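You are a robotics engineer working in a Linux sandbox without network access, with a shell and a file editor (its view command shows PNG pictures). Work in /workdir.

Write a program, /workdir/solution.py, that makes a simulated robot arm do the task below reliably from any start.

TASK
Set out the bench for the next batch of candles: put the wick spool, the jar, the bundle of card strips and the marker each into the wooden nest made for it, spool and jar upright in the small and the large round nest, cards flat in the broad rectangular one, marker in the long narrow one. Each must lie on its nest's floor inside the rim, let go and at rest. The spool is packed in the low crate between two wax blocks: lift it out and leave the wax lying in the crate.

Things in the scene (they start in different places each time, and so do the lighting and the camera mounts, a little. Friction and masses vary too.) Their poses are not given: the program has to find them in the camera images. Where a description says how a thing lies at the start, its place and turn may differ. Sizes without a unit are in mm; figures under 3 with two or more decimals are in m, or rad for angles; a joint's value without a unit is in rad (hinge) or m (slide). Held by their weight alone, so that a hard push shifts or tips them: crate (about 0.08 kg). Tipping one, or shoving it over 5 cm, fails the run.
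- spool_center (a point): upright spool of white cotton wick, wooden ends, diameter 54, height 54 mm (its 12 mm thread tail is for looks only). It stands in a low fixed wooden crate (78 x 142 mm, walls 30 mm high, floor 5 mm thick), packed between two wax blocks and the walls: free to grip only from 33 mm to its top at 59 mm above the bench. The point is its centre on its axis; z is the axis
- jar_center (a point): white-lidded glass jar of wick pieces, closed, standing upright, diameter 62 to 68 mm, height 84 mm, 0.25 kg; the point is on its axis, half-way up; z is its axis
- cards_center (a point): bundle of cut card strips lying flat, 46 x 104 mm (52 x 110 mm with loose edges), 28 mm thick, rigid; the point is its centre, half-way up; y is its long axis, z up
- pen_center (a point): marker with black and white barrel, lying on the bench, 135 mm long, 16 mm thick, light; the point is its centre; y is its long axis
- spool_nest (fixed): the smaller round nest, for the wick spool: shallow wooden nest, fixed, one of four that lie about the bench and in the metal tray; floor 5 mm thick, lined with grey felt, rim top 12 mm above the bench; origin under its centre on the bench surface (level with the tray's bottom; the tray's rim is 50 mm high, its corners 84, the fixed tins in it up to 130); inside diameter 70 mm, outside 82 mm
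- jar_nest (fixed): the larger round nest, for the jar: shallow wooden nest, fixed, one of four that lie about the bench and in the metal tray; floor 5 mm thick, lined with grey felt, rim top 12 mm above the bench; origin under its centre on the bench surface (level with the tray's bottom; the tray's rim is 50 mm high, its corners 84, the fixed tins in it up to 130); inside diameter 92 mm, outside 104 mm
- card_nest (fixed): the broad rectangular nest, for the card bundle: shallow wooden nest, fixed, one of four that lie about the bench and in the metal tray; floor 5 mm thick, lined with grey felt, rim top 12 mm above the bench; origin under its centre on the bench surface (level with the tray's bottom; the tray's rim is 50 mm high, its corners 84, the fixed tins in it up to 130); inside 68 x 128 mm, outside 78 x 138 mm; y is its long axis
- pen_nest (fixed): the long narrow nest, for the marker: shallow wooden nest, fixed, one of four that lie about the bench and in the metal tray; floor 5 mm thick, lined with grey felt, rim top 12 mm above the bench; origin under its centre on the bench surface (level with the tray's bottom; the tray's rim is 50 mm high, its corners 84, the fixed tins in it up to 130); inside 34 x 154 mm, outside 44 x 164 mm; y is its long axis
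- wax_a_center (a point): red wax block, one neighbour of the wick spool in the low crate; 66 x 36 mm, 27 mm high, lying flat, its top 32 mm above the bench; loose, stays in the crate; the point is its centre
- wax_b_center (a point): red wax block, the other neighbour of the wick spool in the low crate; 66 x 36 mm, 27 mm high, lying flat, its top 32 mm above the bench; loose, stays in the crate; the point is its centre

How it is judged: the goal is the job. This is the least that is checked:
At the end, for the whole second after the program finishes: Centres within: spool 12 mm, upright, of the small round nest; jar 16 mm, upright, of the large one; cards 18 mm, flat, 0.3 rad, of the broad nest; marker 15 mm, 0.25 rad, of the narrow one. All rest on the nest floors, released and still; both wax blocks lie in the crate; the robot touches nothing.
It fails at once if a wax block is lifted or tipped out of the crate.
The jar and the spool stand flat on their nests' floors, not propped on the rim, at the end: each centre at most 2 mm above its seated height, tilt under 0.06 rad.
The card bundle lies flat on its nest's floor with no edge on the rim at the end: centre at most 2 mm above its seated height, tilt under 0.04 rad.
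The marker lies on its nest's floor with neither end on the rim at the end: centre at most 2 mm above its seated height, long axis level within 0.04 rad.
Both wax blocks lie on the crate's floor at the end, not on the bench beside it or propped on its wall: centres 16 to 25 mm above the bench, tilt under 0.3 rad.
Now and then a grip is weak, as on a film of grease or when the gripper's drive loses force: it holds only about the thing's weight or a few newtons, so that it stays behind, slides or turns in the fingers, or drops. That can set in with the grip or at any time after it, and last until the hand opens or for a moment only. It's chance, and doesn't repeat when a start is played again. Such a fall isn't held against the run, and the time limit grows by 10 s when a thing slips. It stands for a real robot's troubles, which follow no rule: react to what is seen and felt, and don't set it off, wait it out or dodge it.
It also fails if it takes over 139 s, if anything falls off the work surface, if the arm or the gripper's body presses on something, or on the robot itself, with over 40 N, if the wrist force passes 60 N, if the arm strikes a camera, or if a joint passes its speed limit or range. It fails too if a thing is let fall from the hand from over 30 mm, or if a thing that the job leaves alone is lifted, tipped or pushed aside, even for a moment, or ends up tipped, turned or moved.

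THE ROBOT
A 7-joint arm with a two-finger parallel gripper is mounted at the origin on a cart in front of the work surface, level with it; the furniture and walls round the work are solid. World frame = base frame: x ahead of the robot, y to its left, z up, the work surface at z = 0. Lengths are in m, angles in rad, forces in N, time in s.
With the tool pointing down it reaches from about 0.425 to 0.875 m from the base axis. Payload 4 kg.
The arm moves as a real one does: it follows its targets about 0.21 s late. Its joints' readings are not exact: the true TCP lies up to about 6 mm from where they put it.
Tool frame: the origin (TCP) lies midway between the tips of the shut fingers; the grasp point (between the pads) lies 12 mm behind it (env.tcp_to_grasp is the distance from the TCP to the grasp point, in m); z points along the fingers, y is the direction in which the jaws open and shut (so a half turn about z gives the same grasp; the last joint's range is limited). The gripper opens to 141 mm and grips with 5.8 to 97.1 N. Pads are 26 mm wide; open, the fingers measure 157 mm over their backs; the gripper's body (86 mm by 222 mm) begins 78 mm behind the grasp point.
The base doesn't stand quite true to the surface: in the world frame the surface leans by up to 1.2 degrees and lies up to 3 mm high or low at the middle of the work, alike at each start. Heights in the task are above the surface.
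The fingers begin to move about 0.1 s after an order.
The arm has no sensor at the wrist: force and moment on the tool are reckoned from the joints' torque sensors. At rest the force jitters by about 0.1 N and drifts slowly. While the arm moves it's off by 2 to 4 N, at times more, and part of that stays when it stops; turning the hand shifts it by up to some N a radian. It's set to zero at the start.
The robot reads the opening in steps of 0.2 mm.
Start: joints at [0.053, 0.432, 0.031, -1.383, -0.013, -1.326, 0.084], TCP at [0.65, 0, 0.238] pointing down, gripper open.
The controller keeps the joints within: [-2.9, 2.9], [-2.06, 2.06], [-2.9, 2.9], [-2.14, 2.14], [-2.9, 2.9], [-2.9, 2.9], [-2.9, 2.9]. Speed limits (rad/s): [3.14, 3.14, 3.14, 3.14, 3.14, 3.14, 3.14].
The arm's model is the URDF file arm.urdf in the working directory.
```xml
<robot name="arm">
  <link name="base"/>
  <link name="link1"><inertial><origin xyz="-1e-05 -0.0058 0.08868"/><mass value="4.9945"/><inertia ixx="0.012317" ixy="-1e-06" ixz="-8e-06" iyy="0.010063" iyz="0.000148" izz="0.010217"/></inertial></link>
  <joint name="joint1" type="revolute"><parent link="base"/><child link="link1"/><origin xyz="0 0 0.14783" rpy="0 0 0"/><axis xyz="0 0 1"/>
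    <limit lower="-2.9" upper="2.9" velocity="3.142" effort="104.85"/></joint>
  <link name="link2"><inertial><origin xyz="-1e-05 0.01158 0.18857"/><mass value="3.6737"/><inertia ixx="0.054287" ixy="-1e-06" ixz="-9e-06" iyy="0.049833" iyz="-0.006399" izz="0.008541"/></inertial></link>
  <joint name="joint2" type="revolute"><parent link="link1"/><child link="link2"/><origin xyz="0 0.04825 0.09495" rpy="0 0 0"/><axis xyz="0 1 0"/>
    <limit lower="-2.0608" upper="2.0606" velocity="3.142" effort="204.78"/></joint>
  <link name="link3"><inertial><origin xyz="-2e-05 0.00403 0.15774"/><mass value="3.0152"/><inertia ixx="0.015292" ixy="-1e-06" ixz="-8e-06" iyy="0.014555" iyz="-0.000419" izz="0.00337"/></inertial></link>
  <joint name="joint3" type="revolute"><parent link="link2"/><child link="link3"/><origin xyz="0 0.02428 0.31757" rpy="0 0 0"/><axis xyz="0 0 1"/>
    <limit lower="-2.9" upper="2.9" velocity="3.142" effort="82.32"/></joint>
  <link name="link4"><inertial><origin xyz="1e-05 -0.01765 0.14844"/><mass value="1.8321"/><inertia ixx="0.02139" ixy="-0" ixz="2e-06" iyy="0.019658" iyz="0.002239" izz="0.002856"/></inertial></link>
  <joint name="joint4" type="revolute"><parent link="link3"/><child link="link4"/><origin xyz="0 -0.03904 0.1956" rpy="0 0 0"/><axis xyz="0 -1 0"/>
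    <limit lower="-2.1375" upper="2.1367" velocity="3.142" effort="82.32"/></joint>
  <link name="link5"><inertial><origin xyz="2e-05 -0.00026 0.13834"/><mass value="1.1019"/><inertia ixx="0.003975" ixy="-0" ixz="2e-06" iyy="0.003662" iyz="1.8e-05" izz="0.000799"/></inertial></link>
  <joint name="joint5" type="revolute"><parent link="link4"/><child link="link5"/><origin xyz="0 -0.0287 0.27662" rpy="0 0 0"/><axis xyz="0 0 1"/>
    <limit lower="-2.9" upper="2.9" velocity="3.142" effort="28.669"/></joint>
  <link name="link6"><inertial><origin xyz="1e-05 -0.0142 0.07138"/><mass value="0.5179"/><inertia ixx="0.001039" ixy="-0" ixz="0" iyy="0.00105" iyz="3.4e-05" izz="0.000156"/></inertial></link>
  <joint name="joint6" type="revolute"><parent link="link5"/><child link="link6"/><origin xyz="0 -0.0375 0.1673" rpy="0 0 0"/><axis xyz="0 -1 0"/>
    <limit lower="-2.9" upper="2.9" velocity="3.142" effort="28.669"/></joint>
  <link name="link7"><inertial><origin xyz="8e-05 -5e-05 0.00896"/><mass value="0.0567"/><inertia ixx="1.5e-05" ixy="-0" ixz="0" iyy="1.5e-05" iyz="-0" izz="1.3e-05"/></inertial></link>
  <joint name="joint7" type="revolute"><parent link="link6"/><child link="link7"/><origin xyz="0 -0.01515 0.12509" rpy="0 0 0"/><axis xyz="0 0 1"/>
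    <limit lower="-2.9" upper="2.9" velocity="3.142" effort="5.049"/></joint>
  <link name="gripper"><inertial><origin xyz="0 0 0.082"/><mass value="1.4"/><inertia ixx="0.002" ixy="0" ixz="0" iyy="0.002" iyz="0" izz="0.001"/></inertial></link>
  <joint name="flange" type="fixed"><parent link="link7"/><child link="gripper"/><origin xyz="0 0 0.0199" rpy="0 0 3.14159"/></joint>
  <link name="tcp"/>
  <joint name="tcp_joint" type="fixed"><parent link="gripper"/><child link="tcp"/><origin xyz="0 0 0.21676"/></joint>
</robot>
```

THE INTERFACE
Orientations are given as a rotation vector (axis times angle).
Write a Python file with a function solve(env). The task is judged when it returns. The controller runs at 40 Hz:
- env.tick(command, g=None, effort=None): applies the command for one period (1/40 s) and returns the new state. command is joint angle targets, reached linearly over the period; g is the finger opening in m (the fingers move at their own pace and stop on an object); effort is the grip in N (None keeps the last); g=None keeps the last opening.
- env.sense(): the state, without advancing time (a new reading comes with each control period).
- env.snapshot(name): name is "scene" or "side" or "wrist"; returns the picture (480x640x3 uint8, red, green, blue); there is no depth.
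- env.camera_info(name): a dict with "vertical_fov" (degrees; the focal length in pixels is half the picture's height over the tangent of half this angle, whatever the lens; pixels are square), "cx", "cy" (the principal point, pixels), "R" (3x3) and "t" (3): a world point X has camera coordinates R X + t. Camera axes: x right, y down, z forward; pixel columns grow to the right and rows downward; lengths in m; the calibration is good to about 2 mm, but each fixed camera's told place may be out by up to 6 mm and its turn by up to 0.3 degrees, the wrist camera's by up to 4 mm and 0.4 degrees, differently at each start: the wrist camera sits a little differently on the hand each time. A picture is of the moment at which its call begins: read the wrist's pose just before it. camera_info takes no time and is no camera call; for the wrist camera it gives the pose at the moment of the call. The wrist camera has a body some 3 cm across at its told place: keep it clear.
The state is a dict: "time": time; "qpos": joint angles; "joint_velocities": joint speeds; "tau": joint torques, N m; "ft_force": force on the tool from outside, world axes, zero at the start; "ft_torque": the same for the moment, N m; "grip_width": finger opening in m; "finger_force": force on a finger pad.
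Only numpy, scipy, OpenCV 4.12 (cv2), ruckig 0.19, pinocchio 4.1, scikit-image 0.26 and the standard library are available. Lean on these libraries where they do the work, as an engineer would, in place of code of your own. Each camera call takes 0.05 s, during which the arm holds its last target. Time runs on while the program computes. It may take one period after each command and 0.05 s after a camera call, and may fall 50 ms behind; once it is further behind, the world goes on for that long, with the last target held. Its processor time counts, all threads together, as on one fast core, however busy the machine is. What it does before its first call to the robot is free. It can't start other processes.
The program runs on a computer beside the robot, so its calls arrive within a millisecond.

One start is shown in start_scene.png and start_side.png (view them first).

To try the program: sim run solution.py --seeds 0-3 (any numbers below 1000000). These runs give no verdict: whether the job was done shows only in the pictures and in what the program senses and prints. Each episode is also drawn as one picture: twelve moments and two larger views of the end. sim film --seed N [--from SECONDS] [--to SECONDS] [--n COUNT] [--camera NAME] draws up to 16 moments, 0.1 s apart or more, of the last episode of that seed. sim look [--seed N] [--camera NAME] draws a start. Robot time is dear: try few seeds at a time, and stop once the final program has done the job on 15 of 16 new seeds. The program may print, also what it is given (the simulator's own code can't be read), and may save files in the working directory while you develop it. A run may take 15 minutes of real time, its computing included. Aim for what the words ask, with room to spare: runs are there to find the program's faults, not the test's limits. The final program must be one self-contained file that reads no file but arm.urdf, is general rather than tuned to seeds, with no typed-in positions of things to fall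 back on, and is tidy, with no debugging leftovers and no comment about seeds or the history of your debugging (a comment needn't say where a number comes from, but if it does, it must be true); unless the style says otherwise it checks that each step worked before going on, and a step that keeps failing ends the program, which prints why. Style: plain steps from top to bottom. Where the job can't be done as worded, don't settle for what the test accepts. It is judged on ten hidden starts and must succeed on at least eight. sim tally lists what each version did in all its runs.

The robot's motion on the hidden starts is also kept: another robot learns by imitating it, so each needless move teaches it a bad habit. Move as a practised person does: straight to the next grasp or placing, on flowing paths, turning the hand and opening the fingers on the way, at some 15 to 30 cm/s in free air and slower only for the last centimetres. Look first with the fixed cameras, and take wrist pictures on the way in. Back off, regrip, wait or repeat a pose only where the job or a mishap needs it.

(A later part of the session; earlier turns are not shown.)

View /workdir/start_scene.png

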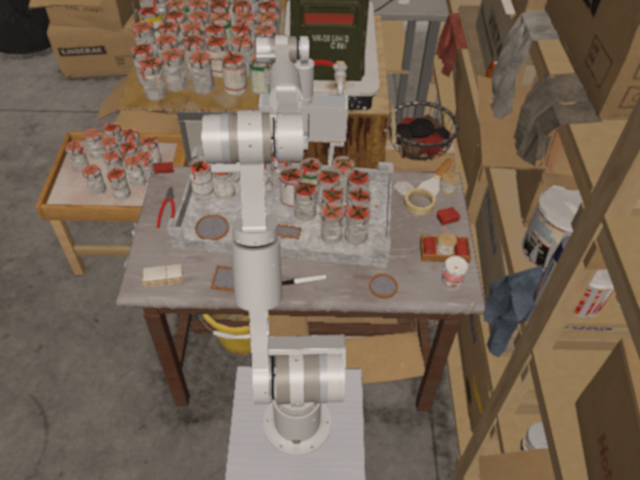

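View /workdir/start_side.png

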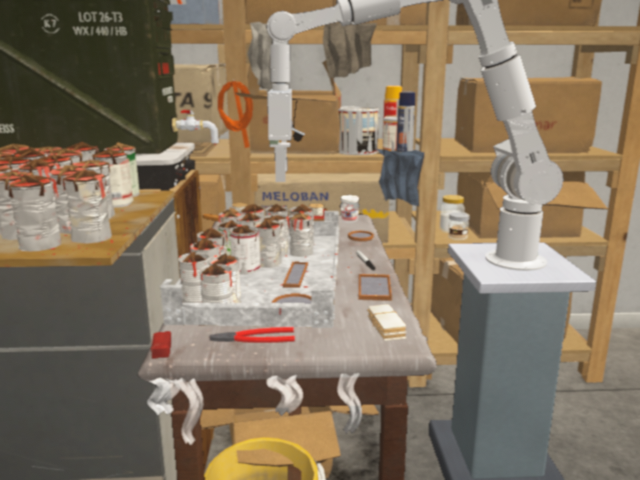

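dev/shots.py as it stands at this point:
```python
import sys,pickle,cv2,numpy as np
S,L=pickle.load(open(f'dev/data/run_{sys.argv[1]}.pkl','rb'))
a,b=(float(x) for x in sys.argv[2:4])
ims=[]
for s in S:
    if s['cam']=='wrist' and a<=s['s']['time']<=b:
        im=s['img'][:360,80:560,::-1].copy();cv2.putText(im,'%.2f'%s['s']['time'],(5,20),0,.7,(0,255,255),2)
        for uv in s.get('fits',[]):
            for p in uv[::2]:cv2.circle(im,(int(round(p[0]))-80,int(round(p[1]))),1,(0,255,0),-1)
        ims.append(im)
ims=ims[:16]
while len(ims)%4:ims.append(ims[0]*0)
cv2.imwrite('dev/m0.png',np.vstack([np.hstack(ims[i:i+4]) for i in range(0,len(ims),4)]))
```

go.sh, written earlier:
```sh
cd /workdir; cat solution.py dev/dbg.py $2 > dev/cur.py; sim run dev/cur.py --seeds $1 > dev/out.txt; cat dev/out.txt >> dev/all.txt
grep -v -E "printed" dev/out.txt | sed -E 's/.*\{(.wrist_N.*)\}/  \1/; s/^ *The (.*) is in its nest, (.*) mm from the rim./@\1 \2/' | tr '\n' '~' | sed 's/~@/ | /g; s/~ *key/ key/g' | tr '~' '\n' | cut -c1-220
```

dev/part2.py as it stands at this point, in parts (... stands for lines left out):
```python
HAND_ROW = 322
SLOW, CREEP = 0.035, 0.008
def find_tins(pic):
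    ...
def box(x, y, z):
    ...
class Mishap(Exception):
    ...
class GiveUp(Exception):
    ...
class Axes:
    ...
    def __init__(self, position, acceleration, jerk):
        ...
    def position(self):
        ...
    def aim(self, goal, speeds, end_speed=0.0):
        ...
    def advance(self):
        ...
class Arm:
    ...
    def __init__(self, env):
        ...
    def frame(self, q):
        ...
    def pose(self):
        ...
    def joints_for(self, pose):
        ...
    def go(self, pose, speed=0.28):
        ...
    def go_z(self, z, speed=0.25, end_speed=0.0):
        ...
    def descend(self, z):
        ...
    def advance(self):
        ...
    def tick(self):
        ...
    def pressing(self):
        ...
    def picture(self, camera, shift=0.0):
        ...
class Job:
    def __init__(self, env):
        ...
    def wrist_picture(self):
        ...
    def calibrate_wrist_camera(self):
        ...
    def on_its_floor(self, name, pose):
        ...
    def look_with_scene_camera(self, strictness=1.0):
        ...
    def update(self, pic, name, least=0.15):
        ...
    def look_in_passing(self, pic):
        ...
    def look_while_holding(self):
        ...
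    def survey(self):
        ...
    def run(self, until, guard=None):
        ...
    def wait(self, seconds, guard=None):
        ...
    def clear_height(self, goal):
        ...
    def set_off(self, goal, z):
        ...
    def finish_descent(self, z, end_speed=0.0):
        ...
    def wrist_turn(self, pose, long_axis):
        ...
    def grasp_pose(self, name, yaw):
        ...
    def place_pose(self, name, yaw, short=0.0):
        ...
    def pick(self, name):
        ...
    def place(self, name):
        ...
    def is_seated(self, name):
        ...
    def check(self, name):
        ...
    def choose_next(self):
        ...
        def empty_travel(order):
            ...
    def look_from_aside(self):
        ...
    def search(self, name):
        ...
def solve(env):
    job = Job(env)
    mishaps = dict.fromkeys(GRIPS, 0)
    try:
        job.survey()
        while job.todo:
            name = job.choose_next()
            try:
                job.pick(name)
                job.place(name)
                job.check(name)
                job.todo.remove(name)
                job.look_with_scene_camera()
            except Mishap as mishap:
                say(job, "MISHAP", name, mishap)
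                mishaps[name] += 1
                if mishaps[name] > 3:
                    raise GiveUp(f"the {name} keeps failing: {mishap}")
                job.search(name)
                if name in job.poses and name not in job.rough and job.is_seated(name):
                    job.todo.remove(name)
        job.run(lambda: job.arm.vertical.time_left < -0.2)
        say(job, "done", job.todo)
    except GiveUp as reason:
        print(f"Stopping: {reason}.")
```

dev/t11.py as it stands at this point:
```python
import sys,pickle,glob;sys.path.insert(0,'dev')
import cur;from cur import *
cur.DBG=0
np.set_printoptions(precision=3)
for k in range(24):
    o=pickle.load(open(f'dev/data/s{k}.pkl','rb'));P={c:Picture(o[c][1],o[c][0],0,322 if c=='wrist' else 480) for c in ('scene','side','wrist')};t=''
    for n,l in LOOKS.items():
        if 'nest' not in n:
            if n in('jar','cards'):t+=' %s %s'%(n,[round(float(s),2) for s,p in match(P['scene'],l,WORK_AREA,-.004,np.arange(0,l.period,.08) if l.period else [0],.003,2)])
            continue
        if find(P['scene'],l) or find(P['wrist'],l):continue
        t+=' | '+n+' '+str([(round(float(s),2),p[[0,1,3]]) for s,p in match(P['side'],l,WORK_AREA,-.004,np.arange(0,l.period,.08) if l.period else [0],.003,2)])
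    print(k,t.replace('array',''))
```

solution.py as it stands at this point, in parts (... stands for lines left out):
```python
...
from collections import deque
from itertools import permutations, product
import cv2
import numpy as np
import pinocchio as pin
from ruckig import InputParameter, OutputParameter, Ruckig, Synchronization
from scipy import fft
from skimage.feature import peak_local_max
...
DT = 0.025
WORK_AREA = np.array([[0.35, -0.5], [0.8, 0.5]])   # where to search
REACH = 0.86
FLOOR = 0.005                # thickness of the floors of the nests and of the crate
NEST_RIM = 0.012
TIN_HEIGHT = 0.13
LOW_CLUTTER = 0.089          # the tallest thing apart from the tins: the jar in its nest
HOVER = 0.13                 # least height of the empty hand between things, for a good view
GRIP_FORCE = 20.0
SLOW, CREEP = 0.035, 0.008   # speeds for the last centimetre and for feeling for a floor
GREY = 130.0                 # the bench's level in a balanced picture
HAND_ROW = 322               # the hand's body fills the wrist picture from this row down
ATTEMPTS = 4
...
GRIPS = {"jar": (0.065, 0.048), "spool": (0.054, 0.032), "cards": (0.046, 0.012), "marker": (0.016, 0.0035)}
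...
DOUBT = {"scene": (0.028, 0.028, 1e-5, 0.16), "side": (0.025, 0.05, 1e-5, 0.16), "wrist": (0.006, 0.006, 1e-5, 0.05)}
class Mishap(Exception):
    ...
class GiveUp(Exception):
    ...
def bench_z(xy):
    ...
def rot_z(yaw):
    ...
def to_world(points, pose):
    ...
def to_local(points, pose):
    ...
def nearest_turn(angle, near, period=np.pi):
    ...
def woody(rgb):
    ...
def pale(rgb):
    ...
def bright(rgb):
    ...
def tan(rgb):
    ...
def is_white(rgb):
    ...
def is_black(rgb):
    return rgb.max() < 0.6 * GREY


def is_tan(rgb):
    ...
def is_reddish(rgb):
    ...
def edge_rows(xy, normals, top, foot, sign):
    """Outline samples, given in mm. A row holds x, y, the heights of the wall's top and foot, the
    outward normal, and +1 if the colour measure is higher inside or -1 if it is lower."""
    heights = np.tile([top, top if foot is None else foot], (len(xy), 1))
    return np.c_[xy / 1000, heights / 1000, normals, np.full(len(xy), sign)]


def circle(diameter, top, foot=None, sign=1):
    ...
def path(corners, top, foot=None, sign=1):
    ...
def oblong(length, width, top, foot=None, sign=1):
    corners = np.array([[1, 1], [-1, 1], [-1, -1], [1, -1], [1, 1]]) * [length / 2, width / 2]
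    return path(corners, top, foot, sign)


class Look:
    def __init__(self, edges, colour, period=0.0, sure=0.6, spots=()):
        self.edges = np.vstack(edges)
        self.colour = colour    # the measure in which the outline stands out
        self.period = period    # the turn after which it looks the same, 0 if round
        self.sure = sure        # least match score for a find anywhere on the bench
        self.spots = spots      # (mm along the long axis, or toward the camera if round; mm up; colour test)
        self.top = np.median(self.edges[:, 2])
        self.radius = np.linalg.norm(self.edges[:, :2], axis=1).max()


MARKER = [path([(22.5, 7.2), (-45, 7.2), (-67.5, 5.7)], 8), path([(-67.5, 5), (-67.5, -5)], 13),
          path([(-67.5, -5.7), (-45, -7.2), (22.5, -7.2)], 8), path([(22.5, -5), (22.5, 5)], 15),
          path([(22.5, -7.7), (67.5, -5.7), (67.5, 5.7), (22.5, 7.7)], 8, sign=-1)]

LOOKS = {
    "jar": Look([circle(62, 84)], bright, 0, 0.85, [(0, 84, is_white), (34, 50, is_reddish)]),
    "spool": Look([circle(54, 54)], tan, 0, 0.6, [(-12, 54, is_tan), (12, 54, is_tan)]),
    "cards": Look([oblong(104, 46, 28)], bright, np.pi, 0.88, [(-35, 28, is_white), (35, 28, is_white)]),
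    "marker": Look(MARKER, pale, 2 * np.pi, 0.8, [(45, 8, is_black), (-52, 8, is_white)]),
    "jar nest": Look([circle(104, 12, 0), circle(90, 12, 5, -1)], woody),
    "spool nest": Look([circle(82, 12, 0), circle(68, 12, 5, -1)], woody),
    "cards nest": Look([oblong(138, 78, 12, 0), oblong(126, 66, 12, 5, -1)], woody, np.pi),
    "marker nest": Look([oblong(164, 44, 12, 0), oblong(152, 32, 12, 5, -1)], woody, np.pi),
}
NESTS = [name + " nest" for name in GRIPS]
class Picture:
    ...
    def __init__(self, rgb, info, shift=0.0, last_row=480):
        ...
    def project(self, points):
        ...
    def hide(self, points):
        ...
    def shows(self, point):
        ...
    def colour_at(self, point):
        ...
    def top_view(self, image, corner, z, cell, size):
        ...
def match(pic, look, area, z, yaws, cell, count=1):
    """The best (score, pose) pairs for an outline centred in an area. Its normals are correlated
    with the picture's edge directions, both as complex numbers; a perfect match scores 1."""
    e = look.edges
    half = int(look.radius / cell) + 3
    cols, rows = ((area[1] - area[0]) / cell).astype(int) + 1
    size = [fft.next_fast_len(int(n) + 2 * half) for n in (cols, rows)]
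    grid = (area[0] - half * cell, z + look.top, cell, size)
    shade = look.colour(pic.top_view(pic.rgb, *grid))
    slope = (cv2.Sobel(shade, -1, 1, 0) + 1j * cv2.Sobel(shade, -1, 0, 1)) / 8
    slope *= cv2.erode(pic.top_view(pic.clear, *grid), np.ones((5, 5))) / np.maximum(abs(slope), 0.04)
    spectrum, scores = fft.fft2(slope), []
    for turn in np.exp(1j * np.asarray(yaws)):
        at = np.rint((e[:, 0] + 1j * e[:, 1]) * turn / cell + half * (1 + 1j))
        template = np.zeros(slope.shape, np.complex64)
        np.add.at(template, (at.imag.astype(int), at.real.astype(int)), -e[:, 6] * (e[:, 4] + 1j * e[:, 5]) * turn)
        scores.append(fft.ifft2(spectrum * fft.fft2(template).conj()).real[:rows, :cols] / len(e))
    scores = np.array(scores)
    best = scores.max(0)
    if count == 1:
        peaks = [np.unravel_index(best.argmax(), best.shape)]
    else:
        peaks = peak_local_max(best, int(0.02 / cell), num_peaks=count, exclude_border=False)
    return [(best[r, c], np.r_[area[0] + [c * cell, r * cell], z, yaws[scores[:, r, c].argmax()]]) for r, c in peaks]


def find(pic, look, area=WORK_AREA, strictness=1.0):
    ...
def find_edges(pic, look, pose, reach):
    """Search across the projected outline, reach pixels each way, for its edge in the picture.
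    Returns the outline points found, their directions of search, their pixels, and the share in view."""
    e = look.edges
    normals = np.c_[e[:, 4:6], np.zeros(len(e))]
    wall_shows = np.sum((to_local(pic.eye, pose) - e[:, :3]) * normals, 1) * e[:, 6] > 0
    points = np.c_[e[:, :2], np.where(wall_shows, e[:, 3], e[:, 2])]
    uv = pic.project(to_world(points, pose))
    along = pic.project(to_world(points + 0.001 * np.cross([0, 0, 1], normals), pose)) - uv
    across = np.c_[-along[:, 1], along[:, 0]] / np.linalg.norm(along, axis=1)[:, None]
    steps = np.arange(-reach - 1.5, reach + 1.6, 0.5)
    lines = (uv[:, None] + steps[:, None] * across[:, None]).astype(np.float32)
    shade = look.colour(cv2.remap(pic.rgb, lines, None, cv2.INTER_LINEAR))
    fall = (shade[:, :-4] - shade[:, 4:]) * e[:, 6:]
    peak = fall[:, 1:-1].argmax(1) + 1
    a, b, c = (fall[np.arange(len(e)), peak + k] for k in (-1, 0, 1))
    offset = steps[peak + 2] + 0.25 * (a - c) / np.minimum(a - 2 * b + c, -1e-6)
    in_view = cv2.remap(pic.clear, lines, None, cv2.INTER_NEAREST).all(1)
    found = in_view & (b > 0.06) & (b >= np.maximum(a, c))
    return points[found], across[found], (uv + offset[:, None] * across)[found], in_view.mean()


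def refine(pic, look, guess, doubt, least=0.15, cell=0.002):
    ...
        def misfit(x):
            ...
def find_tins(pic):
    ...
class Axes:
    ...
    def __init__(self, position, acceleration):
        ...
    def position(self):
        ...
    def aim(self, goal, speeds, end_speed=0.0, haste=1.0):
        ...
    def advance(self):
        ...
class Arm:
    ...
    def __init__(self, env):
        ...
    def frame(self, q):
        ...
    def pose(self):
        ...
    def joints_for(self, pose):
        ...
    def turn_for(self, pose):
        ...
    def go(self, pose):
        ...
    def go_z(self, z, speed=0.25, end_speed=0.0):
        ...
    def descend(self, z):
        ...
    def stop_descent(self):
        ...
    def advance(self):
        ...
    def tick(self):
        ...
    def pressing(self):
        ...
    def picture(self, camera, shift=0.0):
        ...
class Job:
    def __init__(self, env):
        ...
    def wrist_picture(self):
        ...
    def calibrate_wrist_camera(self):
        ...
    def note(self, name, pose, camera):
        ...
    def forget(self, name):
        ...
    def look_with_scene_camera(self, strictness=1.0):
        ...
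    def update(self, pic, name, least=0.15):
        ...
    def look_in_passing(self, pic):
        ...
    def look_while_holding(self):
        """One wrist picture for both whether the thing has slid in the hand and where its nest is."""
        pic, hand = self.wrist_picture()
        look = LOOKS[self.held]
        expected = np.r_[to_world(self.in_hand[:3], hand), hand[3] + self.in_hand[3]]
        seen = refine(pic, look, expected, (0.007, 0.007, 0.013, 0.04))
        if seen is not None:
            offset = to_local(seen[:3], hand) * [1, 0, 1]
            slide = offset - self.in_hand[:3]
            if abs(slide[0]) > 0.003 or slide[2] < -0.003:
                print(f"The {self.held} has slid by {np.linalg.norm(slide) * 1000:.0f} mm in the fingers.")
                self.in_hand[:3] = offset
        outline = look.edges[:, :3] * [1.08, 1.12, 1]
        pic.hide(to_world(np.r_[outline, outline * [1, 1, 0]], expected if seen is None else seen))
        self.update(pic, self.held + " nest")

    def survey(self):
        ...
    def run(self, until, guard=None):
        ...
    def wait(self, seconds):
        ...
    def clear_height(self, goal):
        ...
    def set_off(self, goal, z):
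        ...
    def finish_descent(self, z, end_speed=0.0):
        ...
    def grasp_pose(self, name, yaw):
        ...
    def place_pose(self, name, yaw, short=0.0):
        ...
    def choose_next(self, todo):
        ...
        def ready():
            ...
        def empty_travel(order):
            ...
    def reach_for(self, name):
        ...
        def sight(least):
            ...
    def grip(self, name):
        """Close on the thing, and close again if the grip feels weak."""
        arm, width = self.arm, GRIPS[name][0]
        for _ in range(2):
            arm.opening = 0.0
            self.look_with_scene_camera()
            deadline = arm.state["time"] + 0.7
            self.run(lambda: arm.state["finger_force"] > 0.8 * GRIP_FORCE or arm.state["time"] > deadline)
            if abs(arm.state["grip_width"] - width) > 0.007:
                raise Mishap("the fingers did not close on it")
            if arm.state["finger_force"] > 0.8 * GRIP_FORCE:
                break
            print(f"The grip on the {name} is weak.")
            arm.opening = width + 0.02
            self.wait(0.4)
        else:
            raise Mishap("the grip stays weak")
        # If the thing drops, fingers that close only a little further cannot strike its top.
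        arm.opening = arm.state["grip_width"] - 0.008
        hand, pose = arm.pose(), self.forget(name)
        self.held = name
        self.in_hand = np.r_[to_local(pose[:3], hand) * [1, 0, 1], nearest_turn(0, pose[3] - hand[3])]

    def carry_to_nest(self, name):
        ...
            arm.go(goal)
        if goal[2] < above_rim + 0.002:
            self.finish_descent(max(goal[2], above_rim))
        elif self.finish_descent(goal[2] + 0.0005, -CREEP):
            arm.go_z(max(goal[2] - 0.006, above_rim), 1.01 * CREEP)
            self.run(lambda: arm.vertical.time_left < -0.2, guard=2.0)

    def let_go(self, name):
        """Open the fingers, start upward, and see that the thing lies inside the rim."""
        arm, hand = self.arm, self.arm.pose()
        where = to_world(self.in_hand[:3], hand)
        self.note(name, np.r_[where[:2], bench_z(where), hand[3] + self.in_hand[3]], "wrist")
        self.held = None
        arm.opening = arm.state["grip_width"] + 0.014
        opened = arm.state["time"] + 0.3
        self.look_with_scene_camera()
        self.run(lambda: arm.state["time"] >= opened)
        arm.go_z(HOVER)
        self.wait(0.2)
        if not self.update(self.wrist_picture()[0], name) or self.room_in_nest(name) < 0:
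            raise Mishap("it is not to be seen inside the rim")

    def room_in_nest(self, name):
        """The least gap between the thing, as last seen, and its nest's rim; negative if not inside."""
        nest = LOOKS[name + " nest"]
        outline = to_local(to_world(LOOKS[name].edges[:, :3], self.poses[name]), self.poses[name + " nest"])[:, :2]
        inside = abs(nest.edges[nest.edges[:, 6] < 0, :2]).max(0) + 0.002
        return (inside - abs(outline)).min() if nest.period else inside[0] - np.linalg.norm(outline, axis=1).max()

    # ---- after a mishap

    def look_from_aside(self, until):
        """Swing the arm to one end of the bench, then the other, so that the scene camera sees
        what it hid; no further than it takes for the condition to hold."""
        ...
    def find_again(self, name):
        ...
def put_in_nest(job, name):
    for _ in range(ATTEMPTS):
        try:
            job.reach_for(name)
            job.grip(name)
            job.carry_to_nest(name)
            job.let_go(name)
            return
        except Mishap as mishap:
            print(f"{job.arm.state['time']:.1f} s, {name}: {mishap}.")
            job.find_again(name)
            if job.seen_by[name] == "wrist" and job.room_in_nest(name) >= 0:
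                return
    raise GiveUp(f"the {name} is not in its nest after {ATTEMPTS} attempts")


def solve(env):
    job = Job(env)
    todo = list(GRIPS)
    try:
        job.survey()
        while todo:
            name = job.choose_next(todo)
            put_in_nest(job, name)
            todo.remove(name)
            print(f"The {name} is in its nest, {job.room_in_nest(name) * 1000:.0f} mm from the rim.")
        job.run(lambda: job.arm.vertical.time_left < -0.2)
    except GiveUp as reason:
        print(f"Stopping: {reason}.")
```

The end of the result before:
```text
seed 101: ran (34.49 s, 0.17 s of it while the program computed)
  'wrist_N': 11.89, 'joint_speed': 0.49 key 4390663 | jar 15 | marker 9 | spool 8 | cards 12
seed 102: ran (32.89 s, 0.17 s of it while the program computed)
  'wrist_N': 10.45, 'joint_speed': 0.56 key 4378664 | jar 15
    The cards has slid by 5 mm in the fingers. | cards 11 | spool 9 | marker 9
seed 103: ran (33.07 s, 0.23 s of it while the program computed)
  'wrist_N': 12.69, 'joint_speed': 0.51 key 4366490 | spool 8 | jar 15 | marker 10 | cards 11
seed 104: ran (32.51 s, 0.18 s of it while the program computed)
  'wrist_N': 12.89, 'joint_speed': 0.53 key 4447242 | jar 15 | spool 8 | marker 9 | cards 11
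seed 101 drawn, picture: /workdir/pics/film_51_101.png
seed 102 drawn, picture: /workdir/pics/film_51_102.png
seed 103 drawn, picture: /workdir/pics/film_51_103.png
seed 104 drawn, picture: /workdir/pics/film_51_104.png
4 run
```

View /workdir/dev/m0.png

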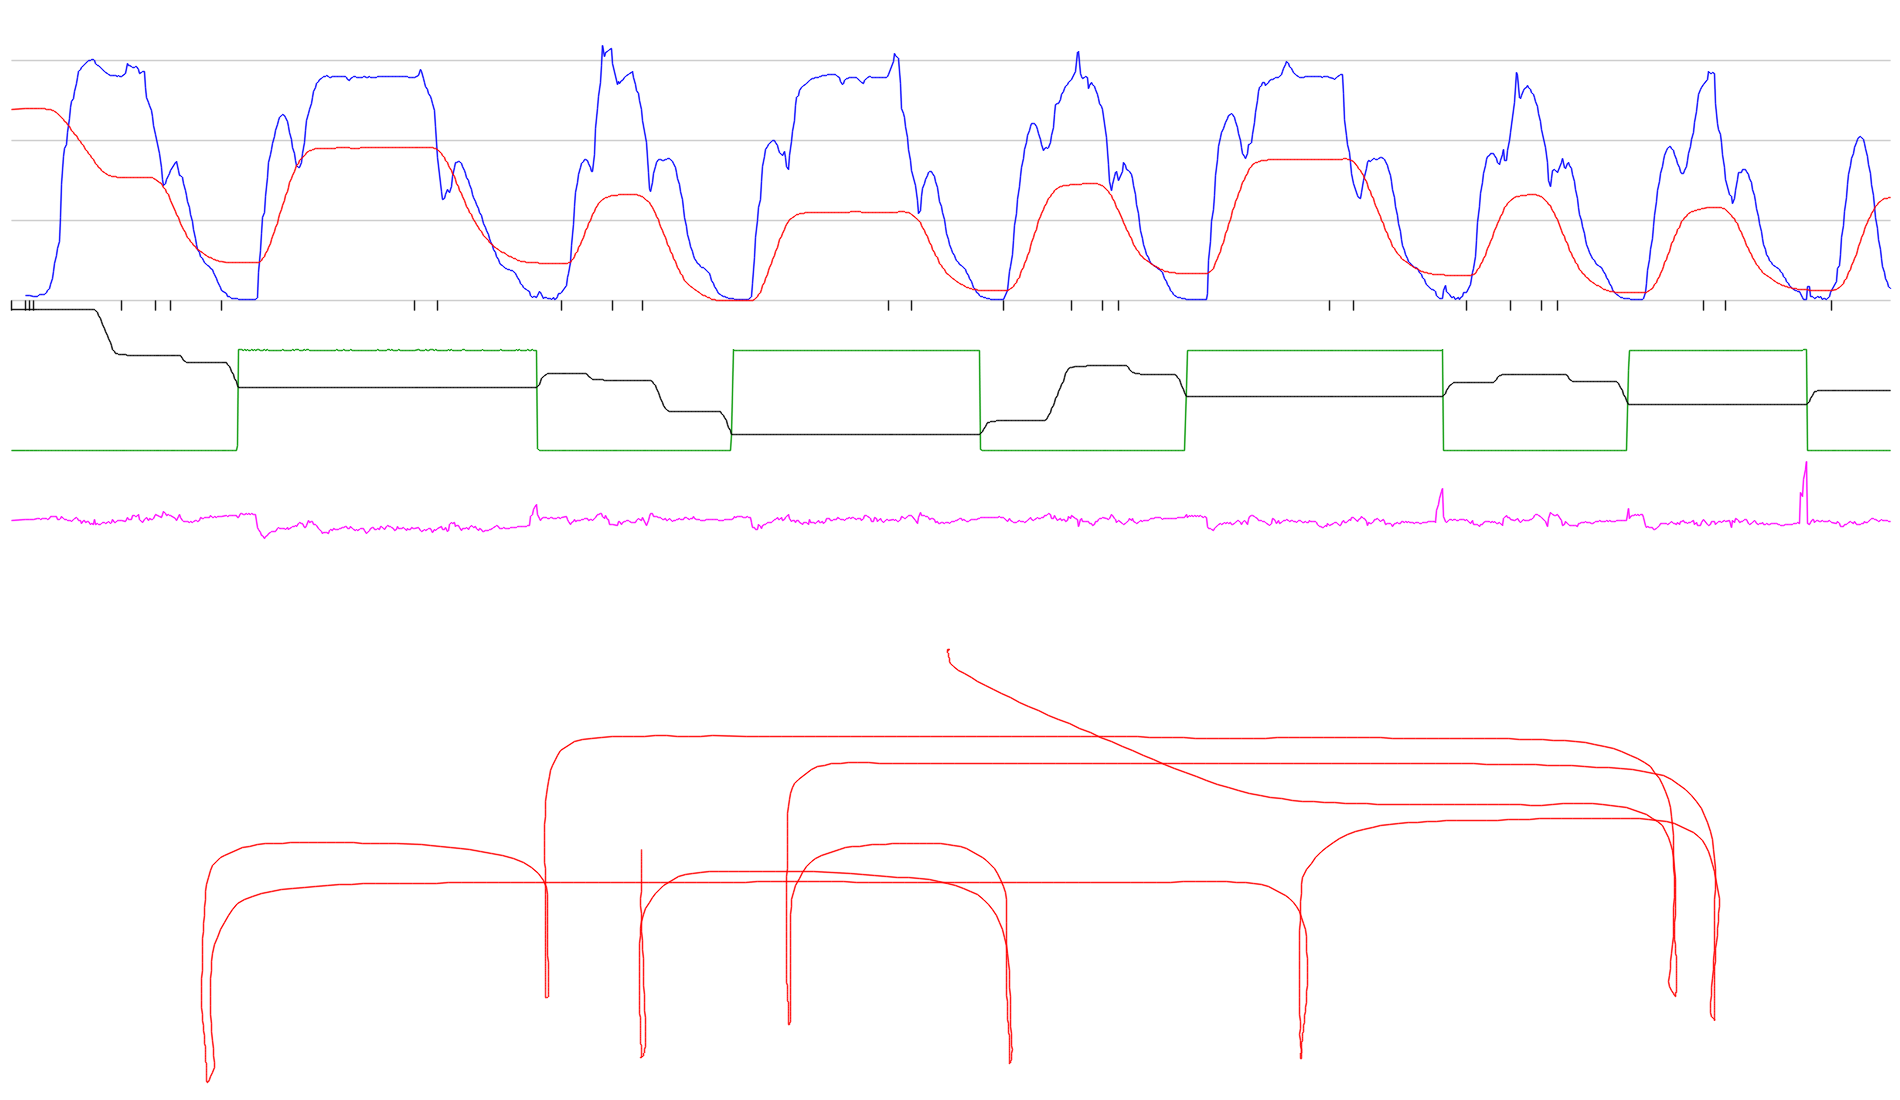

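```bash
cd /workdir; python dev/shots.py 4378664 8 20; cat > dev/inject.py <<'E'

_carry = Job.carry_to_nest
DONE = set()
def carry(self, name):
    if name in DONE:
        return _carry(self, name)
    DONE.add(name)
    arm = self.arm
    spot = {"marker": (0.68, 0.17, 2.6), "cards": (0.69, 0.19, 0.9), "spool": (0.70, 0.18, 1.57), "jar": (0.68, 0.17, 1.57)}[name]
    if name == "jar": spot = (*(self.poses["jar nest"][:2] + [0, 0.03]), 1.57)
    goal = np.array([*spot[:2], bench_z(spot) - self.in_hand[2] + (0.02 if name != "jar" else 0.022), spot[2]])
    if name == "marker": goal[2] += 0.006
    self.set_off(goal, 0.2); self.run(lambda: arm.across.time_left < 0)
    arm.go_z(goal[2], 0.1); self.run(lambda: arm.vertical.time_left < -0.2)
    self.held = None; o = arm.opening; arm.opening += 0.03; self.wait(0.4)
    away = goal + [-0.03, -0.05, 0, 0]; away[3] = 1.57
    self.set_off(away, 0.17); self.run(lambda: arm.across.time_left < 0); self.held = name
    raise Mishap("INJECTED")
Job.carry_to_nest = carry
E
cp dev/m0.png dev/m1.png; bash dev/go.sh 2 dev/inject.py;  python dev/shots.py 4255522 8 100
```

View /workdir/dev/m1.png

```text
seed 2: ran (47.7 s, 0.23 s of it while the program computed)
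  'wrist_N': 5.95, 'joint_speed': 0.47 key 4255522
    11.4 s, jar: INJECTED. | jar 1
    21.8 s, cards: INJECTED. | cards 11
    39.5 s, marker: INJECTED.
    Stopping: hidden or fallen over: marker.
seed 2 drawn, picture: /workdir/pics/film_52_2.png
1 run
```

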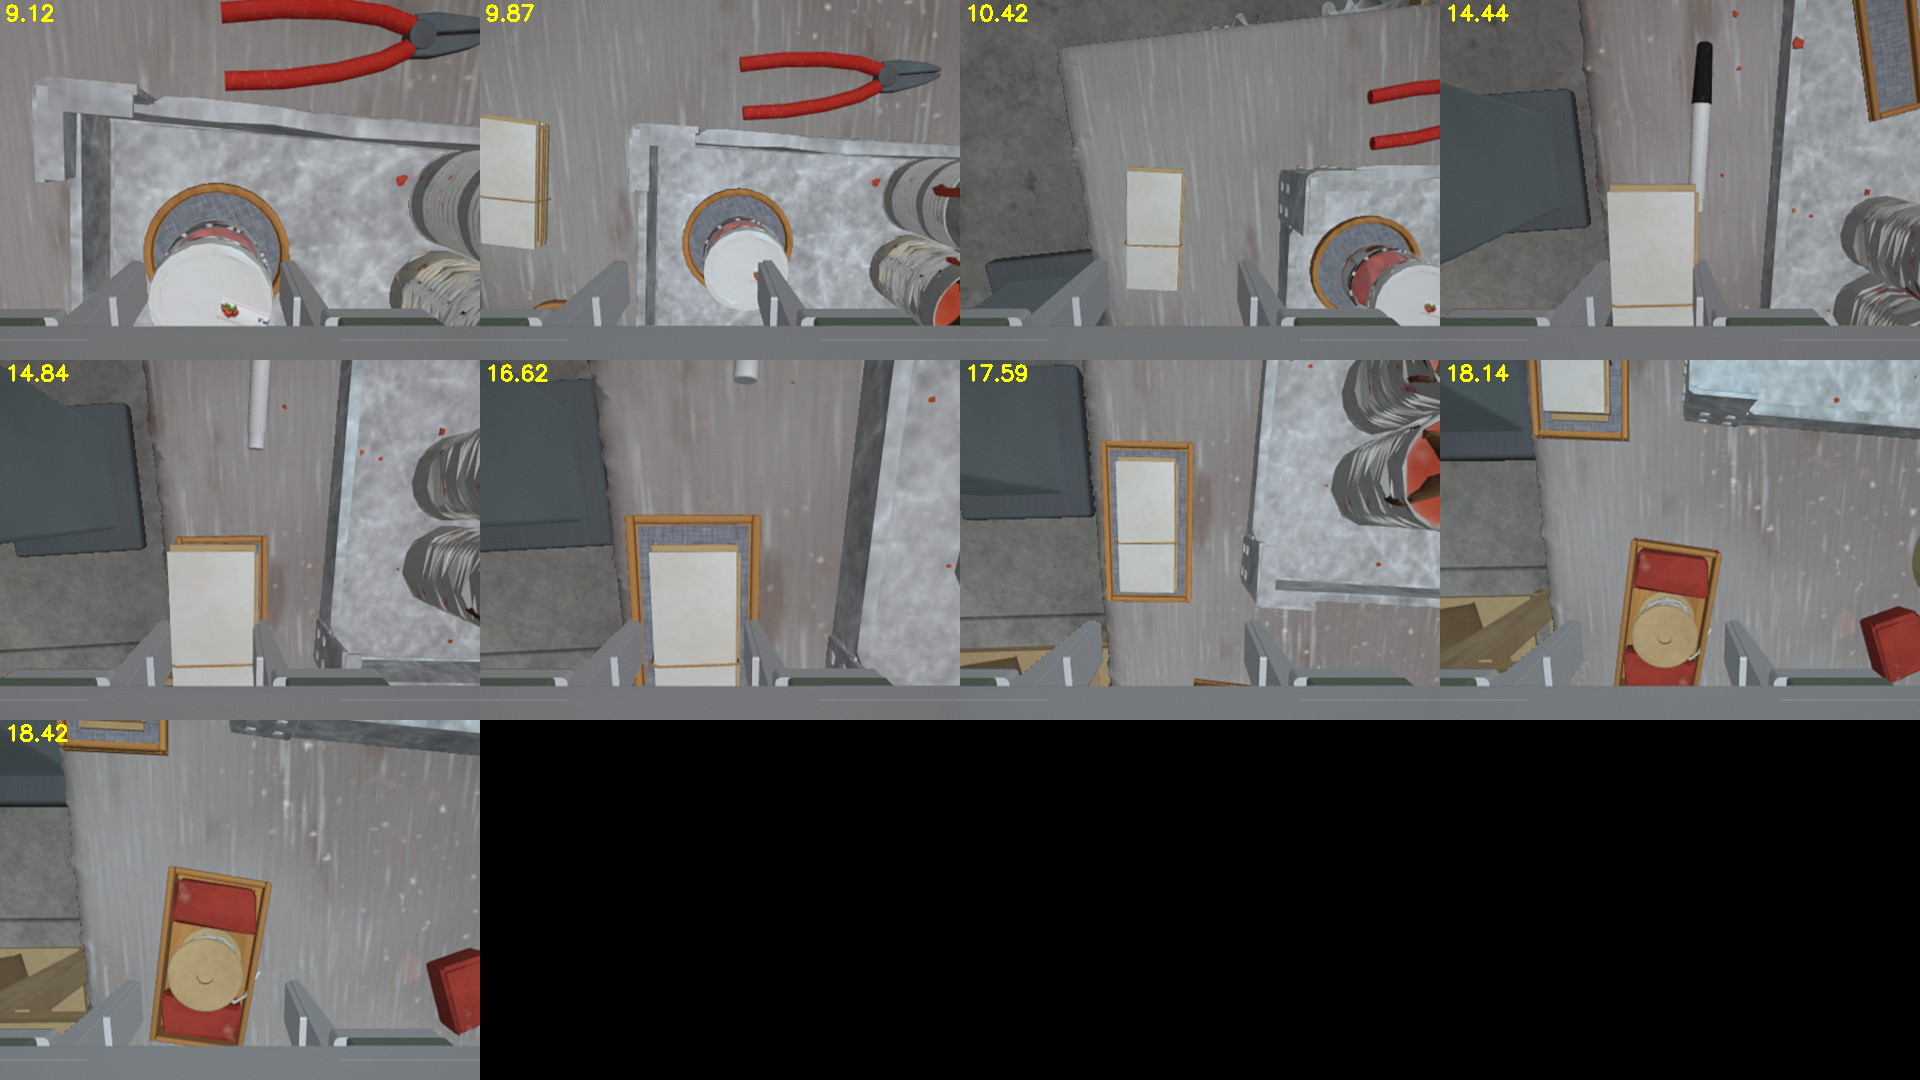

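```bash
cd /workdir; python dev/shots.py 4255522 11 14; mv dev/m0.png dev/m1.png;  python dev/shots.py 4255522 39 50; python - <<'E'
import cv2,numpy as np,sys,pickle
sys.path.insert(0,'.');from solution import *
np.set_printoptions(precision=3,suppress=True)
S,L=pickle.load(open('dev/data/run_4255522.pkl','rb'));sc=[]
for s in S:
  if s['s']['time']>39:
    pic=Picture(s['img'],s['info'],0,322 if s['cam']=='wrist' else 480);print(s['cam'],s['s']['time'])
    for sco,p in match(pic,LOOKS['marker'],WORK_AREA,-.006,np.arange(0,6.28,.08),.003,3):print('  ',sco.round(2),p,[pic.colour_at(to_world(np.array([x,0,.008]),p)).round() for x in (.045,-.052)])
    if s['cam']=='scene':sc.append(cv2.resize(s['img'][140:320,160:400,::-1],None,fx=2,fy=2))
cv2.imwrite('dev/m0.png',np.hstack([cv2.imread('dev/m1.png')[:360,:480],cv2.imread('dev/m0.png')[:360,:480]]+sc[:2]))
E
```

View /workdir/dev/m0.png

```text
wrist 40.425
   0.64 [ 0.503  0.172 -0.006  4.72 ] [array([65., 61., 61.], dtype=float32), array([158., 156., 155.], dtype=float32)]
   0.63 [ 0.497  0.127 -0.006  4.72 ] [array([65., 62., 62.], dtype=float32), array([148., 146., 145.], dtype=float32)]
   0.63 [ 0.491  0.151 -0.006  4.56 ] [array([133., 133., 132.], dtype=float32), array([152., 150., 150.], dtype=float32)]
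scene 40.5
   0.82 [ 0.74   0.394 -0.006  3.2  ] [array([92., 90., 91.], dtype=float32), array([139., 140., 141.], dtype=float32)]
   0.76 [ 0.626 -0.107 -0.006  2.88 ] [array([105., 102., 102.], dtype=float32), array([141., 104.,  97.], dtype=float32)]
   0.76 [ 0.692 -0.104 -0.006  3.04 ] [array([107., 100.,  98.], dtype=float32), array([133., 129., 128.], dtype=float32)]
scene 43.0
   0.81 [ 0.74   0.394 -0.006  3.2  ] [array([92., 91., 92.], dtype=float32), array([140., 141., 142.], dtype=float32)]
   0.81 [ 0.719 -0.023 -0.006  2.88 ] [array([95., 94., 96.], dtype=float32), array([133., 128., 131.], dtype=float32)]
   0.76 [ 0.626 -0.107 -0.006  2.88 ] [array([105., 103., 102.], dtype=float32), array([142., 104.,  97.], dtype=float32)]
scene 46.3
   0.78 [ 0.545  0.16  -0.006  1.6  ] [array([110., 109., 111.], dtype=float32), array([148., 145., 144.], dtype=float32)]
   0.76 [ 0.626 -0.107 -0.006  2.88 ] [array([107., 104., 103.], dtype=float32), array([143., 106.,  99.], dtype=float32)]
   0.74 [ 0.692 -0.104 -0.006  3.04 ] [array([109., 101., 100.], dtype=float32), array([135., 131., 130.], dtype=float32)]
```

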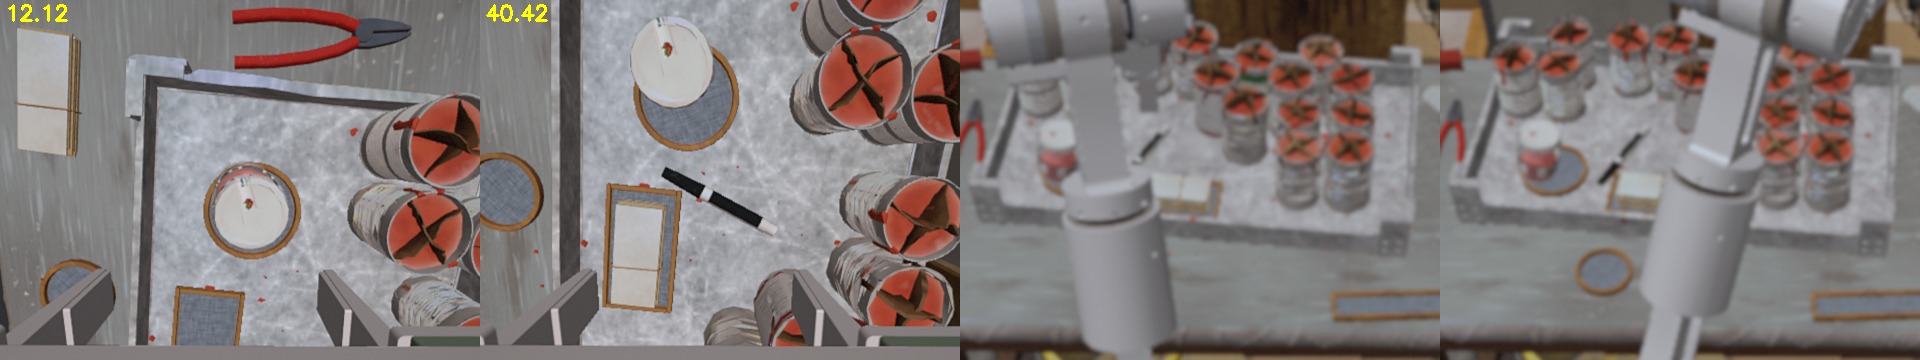

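```bash
cd /workdir; python - <<'E'
s=open('solution.py').read()
def R(a,b):
    global s
    assert s.count(a)==1,a
    s=s.replace(a,b)
def between(a,b,new):
    global s
    i=s.index(a);j=s.index(b,i);s=s[:i]+new+s[j:]
R("outward normal, and +1 if the colour measure is higher inside or -1 if it is lower.","outward normal, and +1 if the colour measure is higher inside, -1 if lower, 0 if either.")
between("MARKER = [","LOOKS = {",'''# A black cap, a white tail, and between them a barrel that is black or white as it has rolled.
MARKER = [path([(22.5, -7.7), (67.5, -5.7), (67.5, 5.7), (22.5, 7.7)], 8, sign=-1), path([(22.5, -5), (22.5, 5)], 15),
          path([(22.5, 7.2), (-52, 7)], 8, sign=0), path([(-52, -7), (22.5, -7.2)], 8, sign=0),
          path([(-52, 6.5), (-67.5, 5.7)], 8), path([(-67.5, 5), (-67.5, -5)], 13), path([(-67.5, -5.7), (-52, -6.5)], 8)]

''')
R("[(45, 8, is_black), (-52, 8, is_white)]","[(42, 8, is_black)]")
R("0.6 * GREY\n","0.45 * GREY\n")
between("    spectrum, scores = ","    scores = np.array(scores)",'''    normals, signs = e[:, 4] + 1j * e[:, 5], e[:, 6]
    terms = [(fft.fft2(slope), -signs * normals, 1)]
    if not signs.all():    # doubling the angles makes an edge and its reverse alike
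        terms.append((fft.fft2(slope ** 2), (signs == 0) * normals ** 2, 2))
    scores = []
    for turn in np.exp(1j * np.asarray(yaws)):
        at = np.rint((e[:, 0] + 1j * e[:, 1]) * turn / cell + half * (1 + 1j))
        total = 0
        for spectrum, directions, power in terms:
            template = np.zeros(slope.shape, np.complex64)
            np.add.at(template, (at.imag.astype(int), at.real.astype(int)), directions * turn ** power)
            total = total + spectrum * fft.fft2(template).conj()
        scores.append(fft.ifft2(total).real[:rows, :cols] / len(e))
''')
R("    fall = (shade[:, :-4] - shade[:, 4:]) * e[:, 6:]\n","    fall = shade[:, :-4] - shade[:, 4:]\n    fall = np.where(e[:, 6:] == 0, abs(fall), fall * e[:, 6:])\n")
between("    def let_go(","    def room_in_nest",'''    def let_go(self, name):
        """Open the fingers, start upward, and see that the thing lies inside the rim."""
        arm, hand = self.arm, self.arm.pose()
        where = to_world(self.in_hand[:3], hand)
        at_floor = where[2] < bench_z(where) + FLOOR + 0.004
        self.note(name, np.r_[where[:2], bench_z(where), hand[3] + self.in_hand[3]], "wrist")
        self.held = None
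        arm.opening = arm.state["grip_width"] + 0.014
        opened = arm.state["time"] + 0.3
        self.look_with_scene_camera()
        self.run(lambda: arm.state["time"] >= opened)
        arm.go_z(HOVER)
        self.wait(0.2)
        if not (self.update(self.wrist_picture()[0], name) and self.is_seated(name, at_floor)):
            raise Mishap("it is not clearly inside the rim")

    def is_seated(self, name, at_floor=False):
        """Propped on the rim, a thing leans inward and its top may look well placed. So unless it
        was felt down to the floor, it must be clear of the rim by more than such a lean."""
        return self.room_in_nest(name) > (0 if at_floor else 0.17 * LOOKS[name].top)

''')
R("job.room_in_nest(name) >= 0","job.is_seated(name)")
R('''f"The {self.held} has slid by {np.linalg.norm(slide) * 1000:.0f} mm in the fingers."''','''f"{self.held}: slid by {np.linalg.norm(slide) * 1000:.0f} mm in the fingers."''')
R('''f"The grip on the {name} is weak."''','''f"{name}: the grip is weak, closing again."''')
R('''f"{job.arm.state['time']:.1f} s, {name}: {mishap}."''','''f"{name}: {mishap} (at {job.arm.state['time']:.1f} s)."''')
R('''f"The {name} is in its nest, {job''','''f"{name}: in its nest, {job''')
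open('solution.py','w').write(s)
E
sed -i 's/\^ \*The (\.\*) is in its nest,/^ *(.*): in its nest,/' dev/go.sh
python - <<'E'
import cv2,numpy as np,sys,pickle
sys.path.insert(0,'.');from solution import *
np.set_printoptions(precision=3,suppress=True,linewidth=200)
def rep(pic):
    return [(round(float(sco),2),p[[0,1,3]],int(pic.colour_at(to_world(np.array([.042,0,.008]),p)).max())) for sco,p in match(pic,LOOKS['marker'],WORK_AREA,-.006,np.arange(0,6.28,.08),.003,3)]
S,L=pickle.load(open('dev/data/run_4255522.pkl','rb'))
for s in S:
  if s['s']['time']>39:
    pic=Picture(s['img'],s['info'],0,322 if s['cam']=='wrist' else 480);F=find(pic,LOOKS['marker'],strictness=.7);print(s['cam'],rep(pic),F,[refine(pic,LOOKS['marker'],f,DOUBT['wrist'],.45) for f in F])
for k in range(24):
    o=pickle.load(open(f'dev/data/s{k}.pkl','rb'));pic=Picture(o['scene'][1],o['scene'][0]);print(k,str(rep(pic)).replace('array',''),len(find(pic,LOOKS['marker'])))
E
```

```text
wrist [(0.8, array([0.671, 0.151, 2.64 ]), 28), (0.73, array([0.545, 0.085, 1.44 ]), 125), (0.7, array([0.614, 0.091, 4.72 ]), 142)] [array([ 0.671,  0.151, -0.007,  2.64 ]), array([ 0.614,  0.133, -0.006,  1.52 ]), array([ 0.731,  0.115, -0.008,  2.64 ])] [array([ 0.67 ,  0.15 , -0.007,  2.652]), array([ 0.614,  0.136, -0.006,  1.486]), array([ 0.73 ,  0.116, -0.008,  2.609])]
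scene [(0.86, array([0.683, 0.397, 3.2  ]), 89), (0.86, array([0.734, 0.382, 3.04 ]), 86), (0.85, array([0.71 , 0.394, 3.2  ]), 79)] [] []
scene [(0.86, array([0.686, 0.397, 3.2  ]), 89), (0.86, array([ 0.764, -0.023,  6.24 ]), 126), (0.86, array([0.71 , 0.394, 3.2  ]), 78)] [] []
scene [(0.81, array([ 0.368, -0.173,  4.72 ]), 109), (0.8, array([ 0.413, -0.233,  1.68 ]), 116), (0.79, array([ 0.374, -0.197,  4.72 ]), 111)] [] []
0 [(0.94, ([0.425, 0.364, 1.76 ]), 61), (0.83, ([0.71 , 0.382, 3.2  ]), 98), (0.83, ([0.734, 0.37 , 3.04 ]), 108)] 0
1 [(0.94, ([0.395, 0.373, 1.76 ]), 45), (0.81, ([0.719, 0.385, 3.2  ]), 101), (0.79, ([0.68 , 0.451, 3.12 ]), 146)] 1
2 [(0.93, ([ 0.455, -0.083,  1.52 ]), 40), (0.86, ([0.734, 0.382, 3.04 ]), 86), (0.86, ([0.686, 0.397, 3.2  ]), 90)] 1
3 [(0.94, ([ 0.431, -0.359,  1.92 ]), 42), (0.83, ([0.74 , 0.373, 3.04 ]), 95), (0.82, ([0.71 , 0.385, 3.2  ]), 88)] 1
4 [(0.94, ([ 0.461, -0.014,  1.44 ]), 66), (0.82, ([0.713, 0.382, 3.2  ]), 90), (0.82, ([0.737, 0.379, 3.2  ]), 99)] 0
5 [(0.95, ([0.425, 0.376, 1.68 ]), 42), (0.83, ([0.575, 0.289, 4.8  ]), 113), (0.83, ([0.608, 0.319, 4.8  ]), 116)] 1
6 [(0.94, ([0.449, 0.004, 1.92 ]), 52), (0.82, ([0.398, 0.457, 4.88 ]), 91), (0.82, ([0.725, 0.394, 3.2  ]), 88)] 1
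7 [(0.84, ([0.731, 0.37 , 3.04 ]), 100), (0.78, ([0.671, 0.445, 3.2  ]), 144), (0.78, ([ 0.362, -0.164,  4.64 ]), 106)] 0
8 [(0.93, ([ 0.593, -0.383,  1.52 ]), 58), (0.84, ([0.746, 0.364, 3.04 ]), 104), (0.81, ([0.407, 0.433, 4.72 ]), 95)] 1
9 [(0.93, ([ 0.452, -0.008,  1.68 ]), 42), (0.86, ([0.737, 0.379, 3.04 ]), 98), (0.83, ([0.701, 0.382, 2.96 ]), 91)] 1
10 [(0.94, ([ 0.425, -0.359,  1.68 ]), 54), (0.8, ([ 0.38 , -0.185,  4.72 ]), 117), (0.79, ([0.686, 0.451, 3.2  ]), 142)] 1
11 [(0.93, ([ 0.569, -0.377,  1.92 ]), 44), (0.86, ([0.677, 0.385, 3.2  ]), 97), (0.84, ([0.707, 0.379, 3.2  ]), 86)] 1
12 [(0.94, ([ 0.431, -0.011,  1.36 ]), 41), (0.82, ([0.737, 0.367, 3.04 ]), 114), (0.79, ([ 0.551, -0.392,  1.68 ]), 73)] 1
13 [(0.83, ([0.722, 0.382, 3.2  ]), 91), (0.79, ([0.575, 0.292, 4.8  ]), 128), (0.78, ([0.68 , 0.445, 3.2  ]), 143)] 0
14 [(0.94, ([ 0.446, -0.407,  1.52 ]), 59), (0.79, ([0.68 , 0.457, 3.2  ]), 144), (0.79, ([0.74 , 0.382, 3.04 ]), 110)] 1
15 [(0.95, ([ 0.545, -0.35 ,  1.2  ]), 38), (0.82, ([0.71 , 0.379, 3.2  ]), 95), (0.81, ([0.74 , 0.376, 3.2  ]), 102)] 1
16 [(0.92, ([0.461, 0.007, 1.6  ]), 40), (0.83, ([0.731, 0.376, 3.04 ]), 102), (0.82, ([0.698, 0.379, 2.96 ]), 95)] 1
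17 [(0.85, ([0.431, 0.022, 1.44 ]), 43), (0.84, ([0.737, 0.379, 3.04 ]), 100), (0.83, ([0.71 , 0.391, 3.2  ]), 93)] 1
18 [(0.93, ([ 0.437, -0.002,  1.92 ]), 57), (0.83, ([0.722, 0.379, 3.2  ]), 87), (0.78, ([0.68 , 0.445, 3.12 ]), 144)] 1
19 [(0.94, ([0.443, 0.406, 1.68 ]), 40), (0.82, ([0.695, 0.385, 3.2  ]), 89), (0.82, ([0.731, 0.382, 3.2  ]), 97)] 1
20 [(0.93, ([ 0.437, -0.08 ,  1.84 ]), 45), (0.79, ([ 0.377, -0.221,  1.68 ]), 126), (0.79, ([0.641, 0.277, 1.52 ]), 113)] 1
21 [(0.92, ([ 0.59, -0.38,  1.6 ]), 44), (0.83, ([0.725, 0.385, 3.2  ]), 98), (0.79, ([ 0.392, -0.356,  1.52 ]), 89)] 1
22 [(0.85, ([0.419, 0.007, 1.76 ]), 63), (0.82, ([0.704, 0.382, 3.2  ]), 92), (0.82, ([0.725, 0.37 , 3.04 ]), 105)] 0
23 [(0.92, ([ 0.539, -0.347,  2.08 ]), 52), (0.85, ([0.74 , 0.373, 3.04 ]), 98), (0.82, ([0.785, 0.376, 3.2  ]), 106)] 1
```

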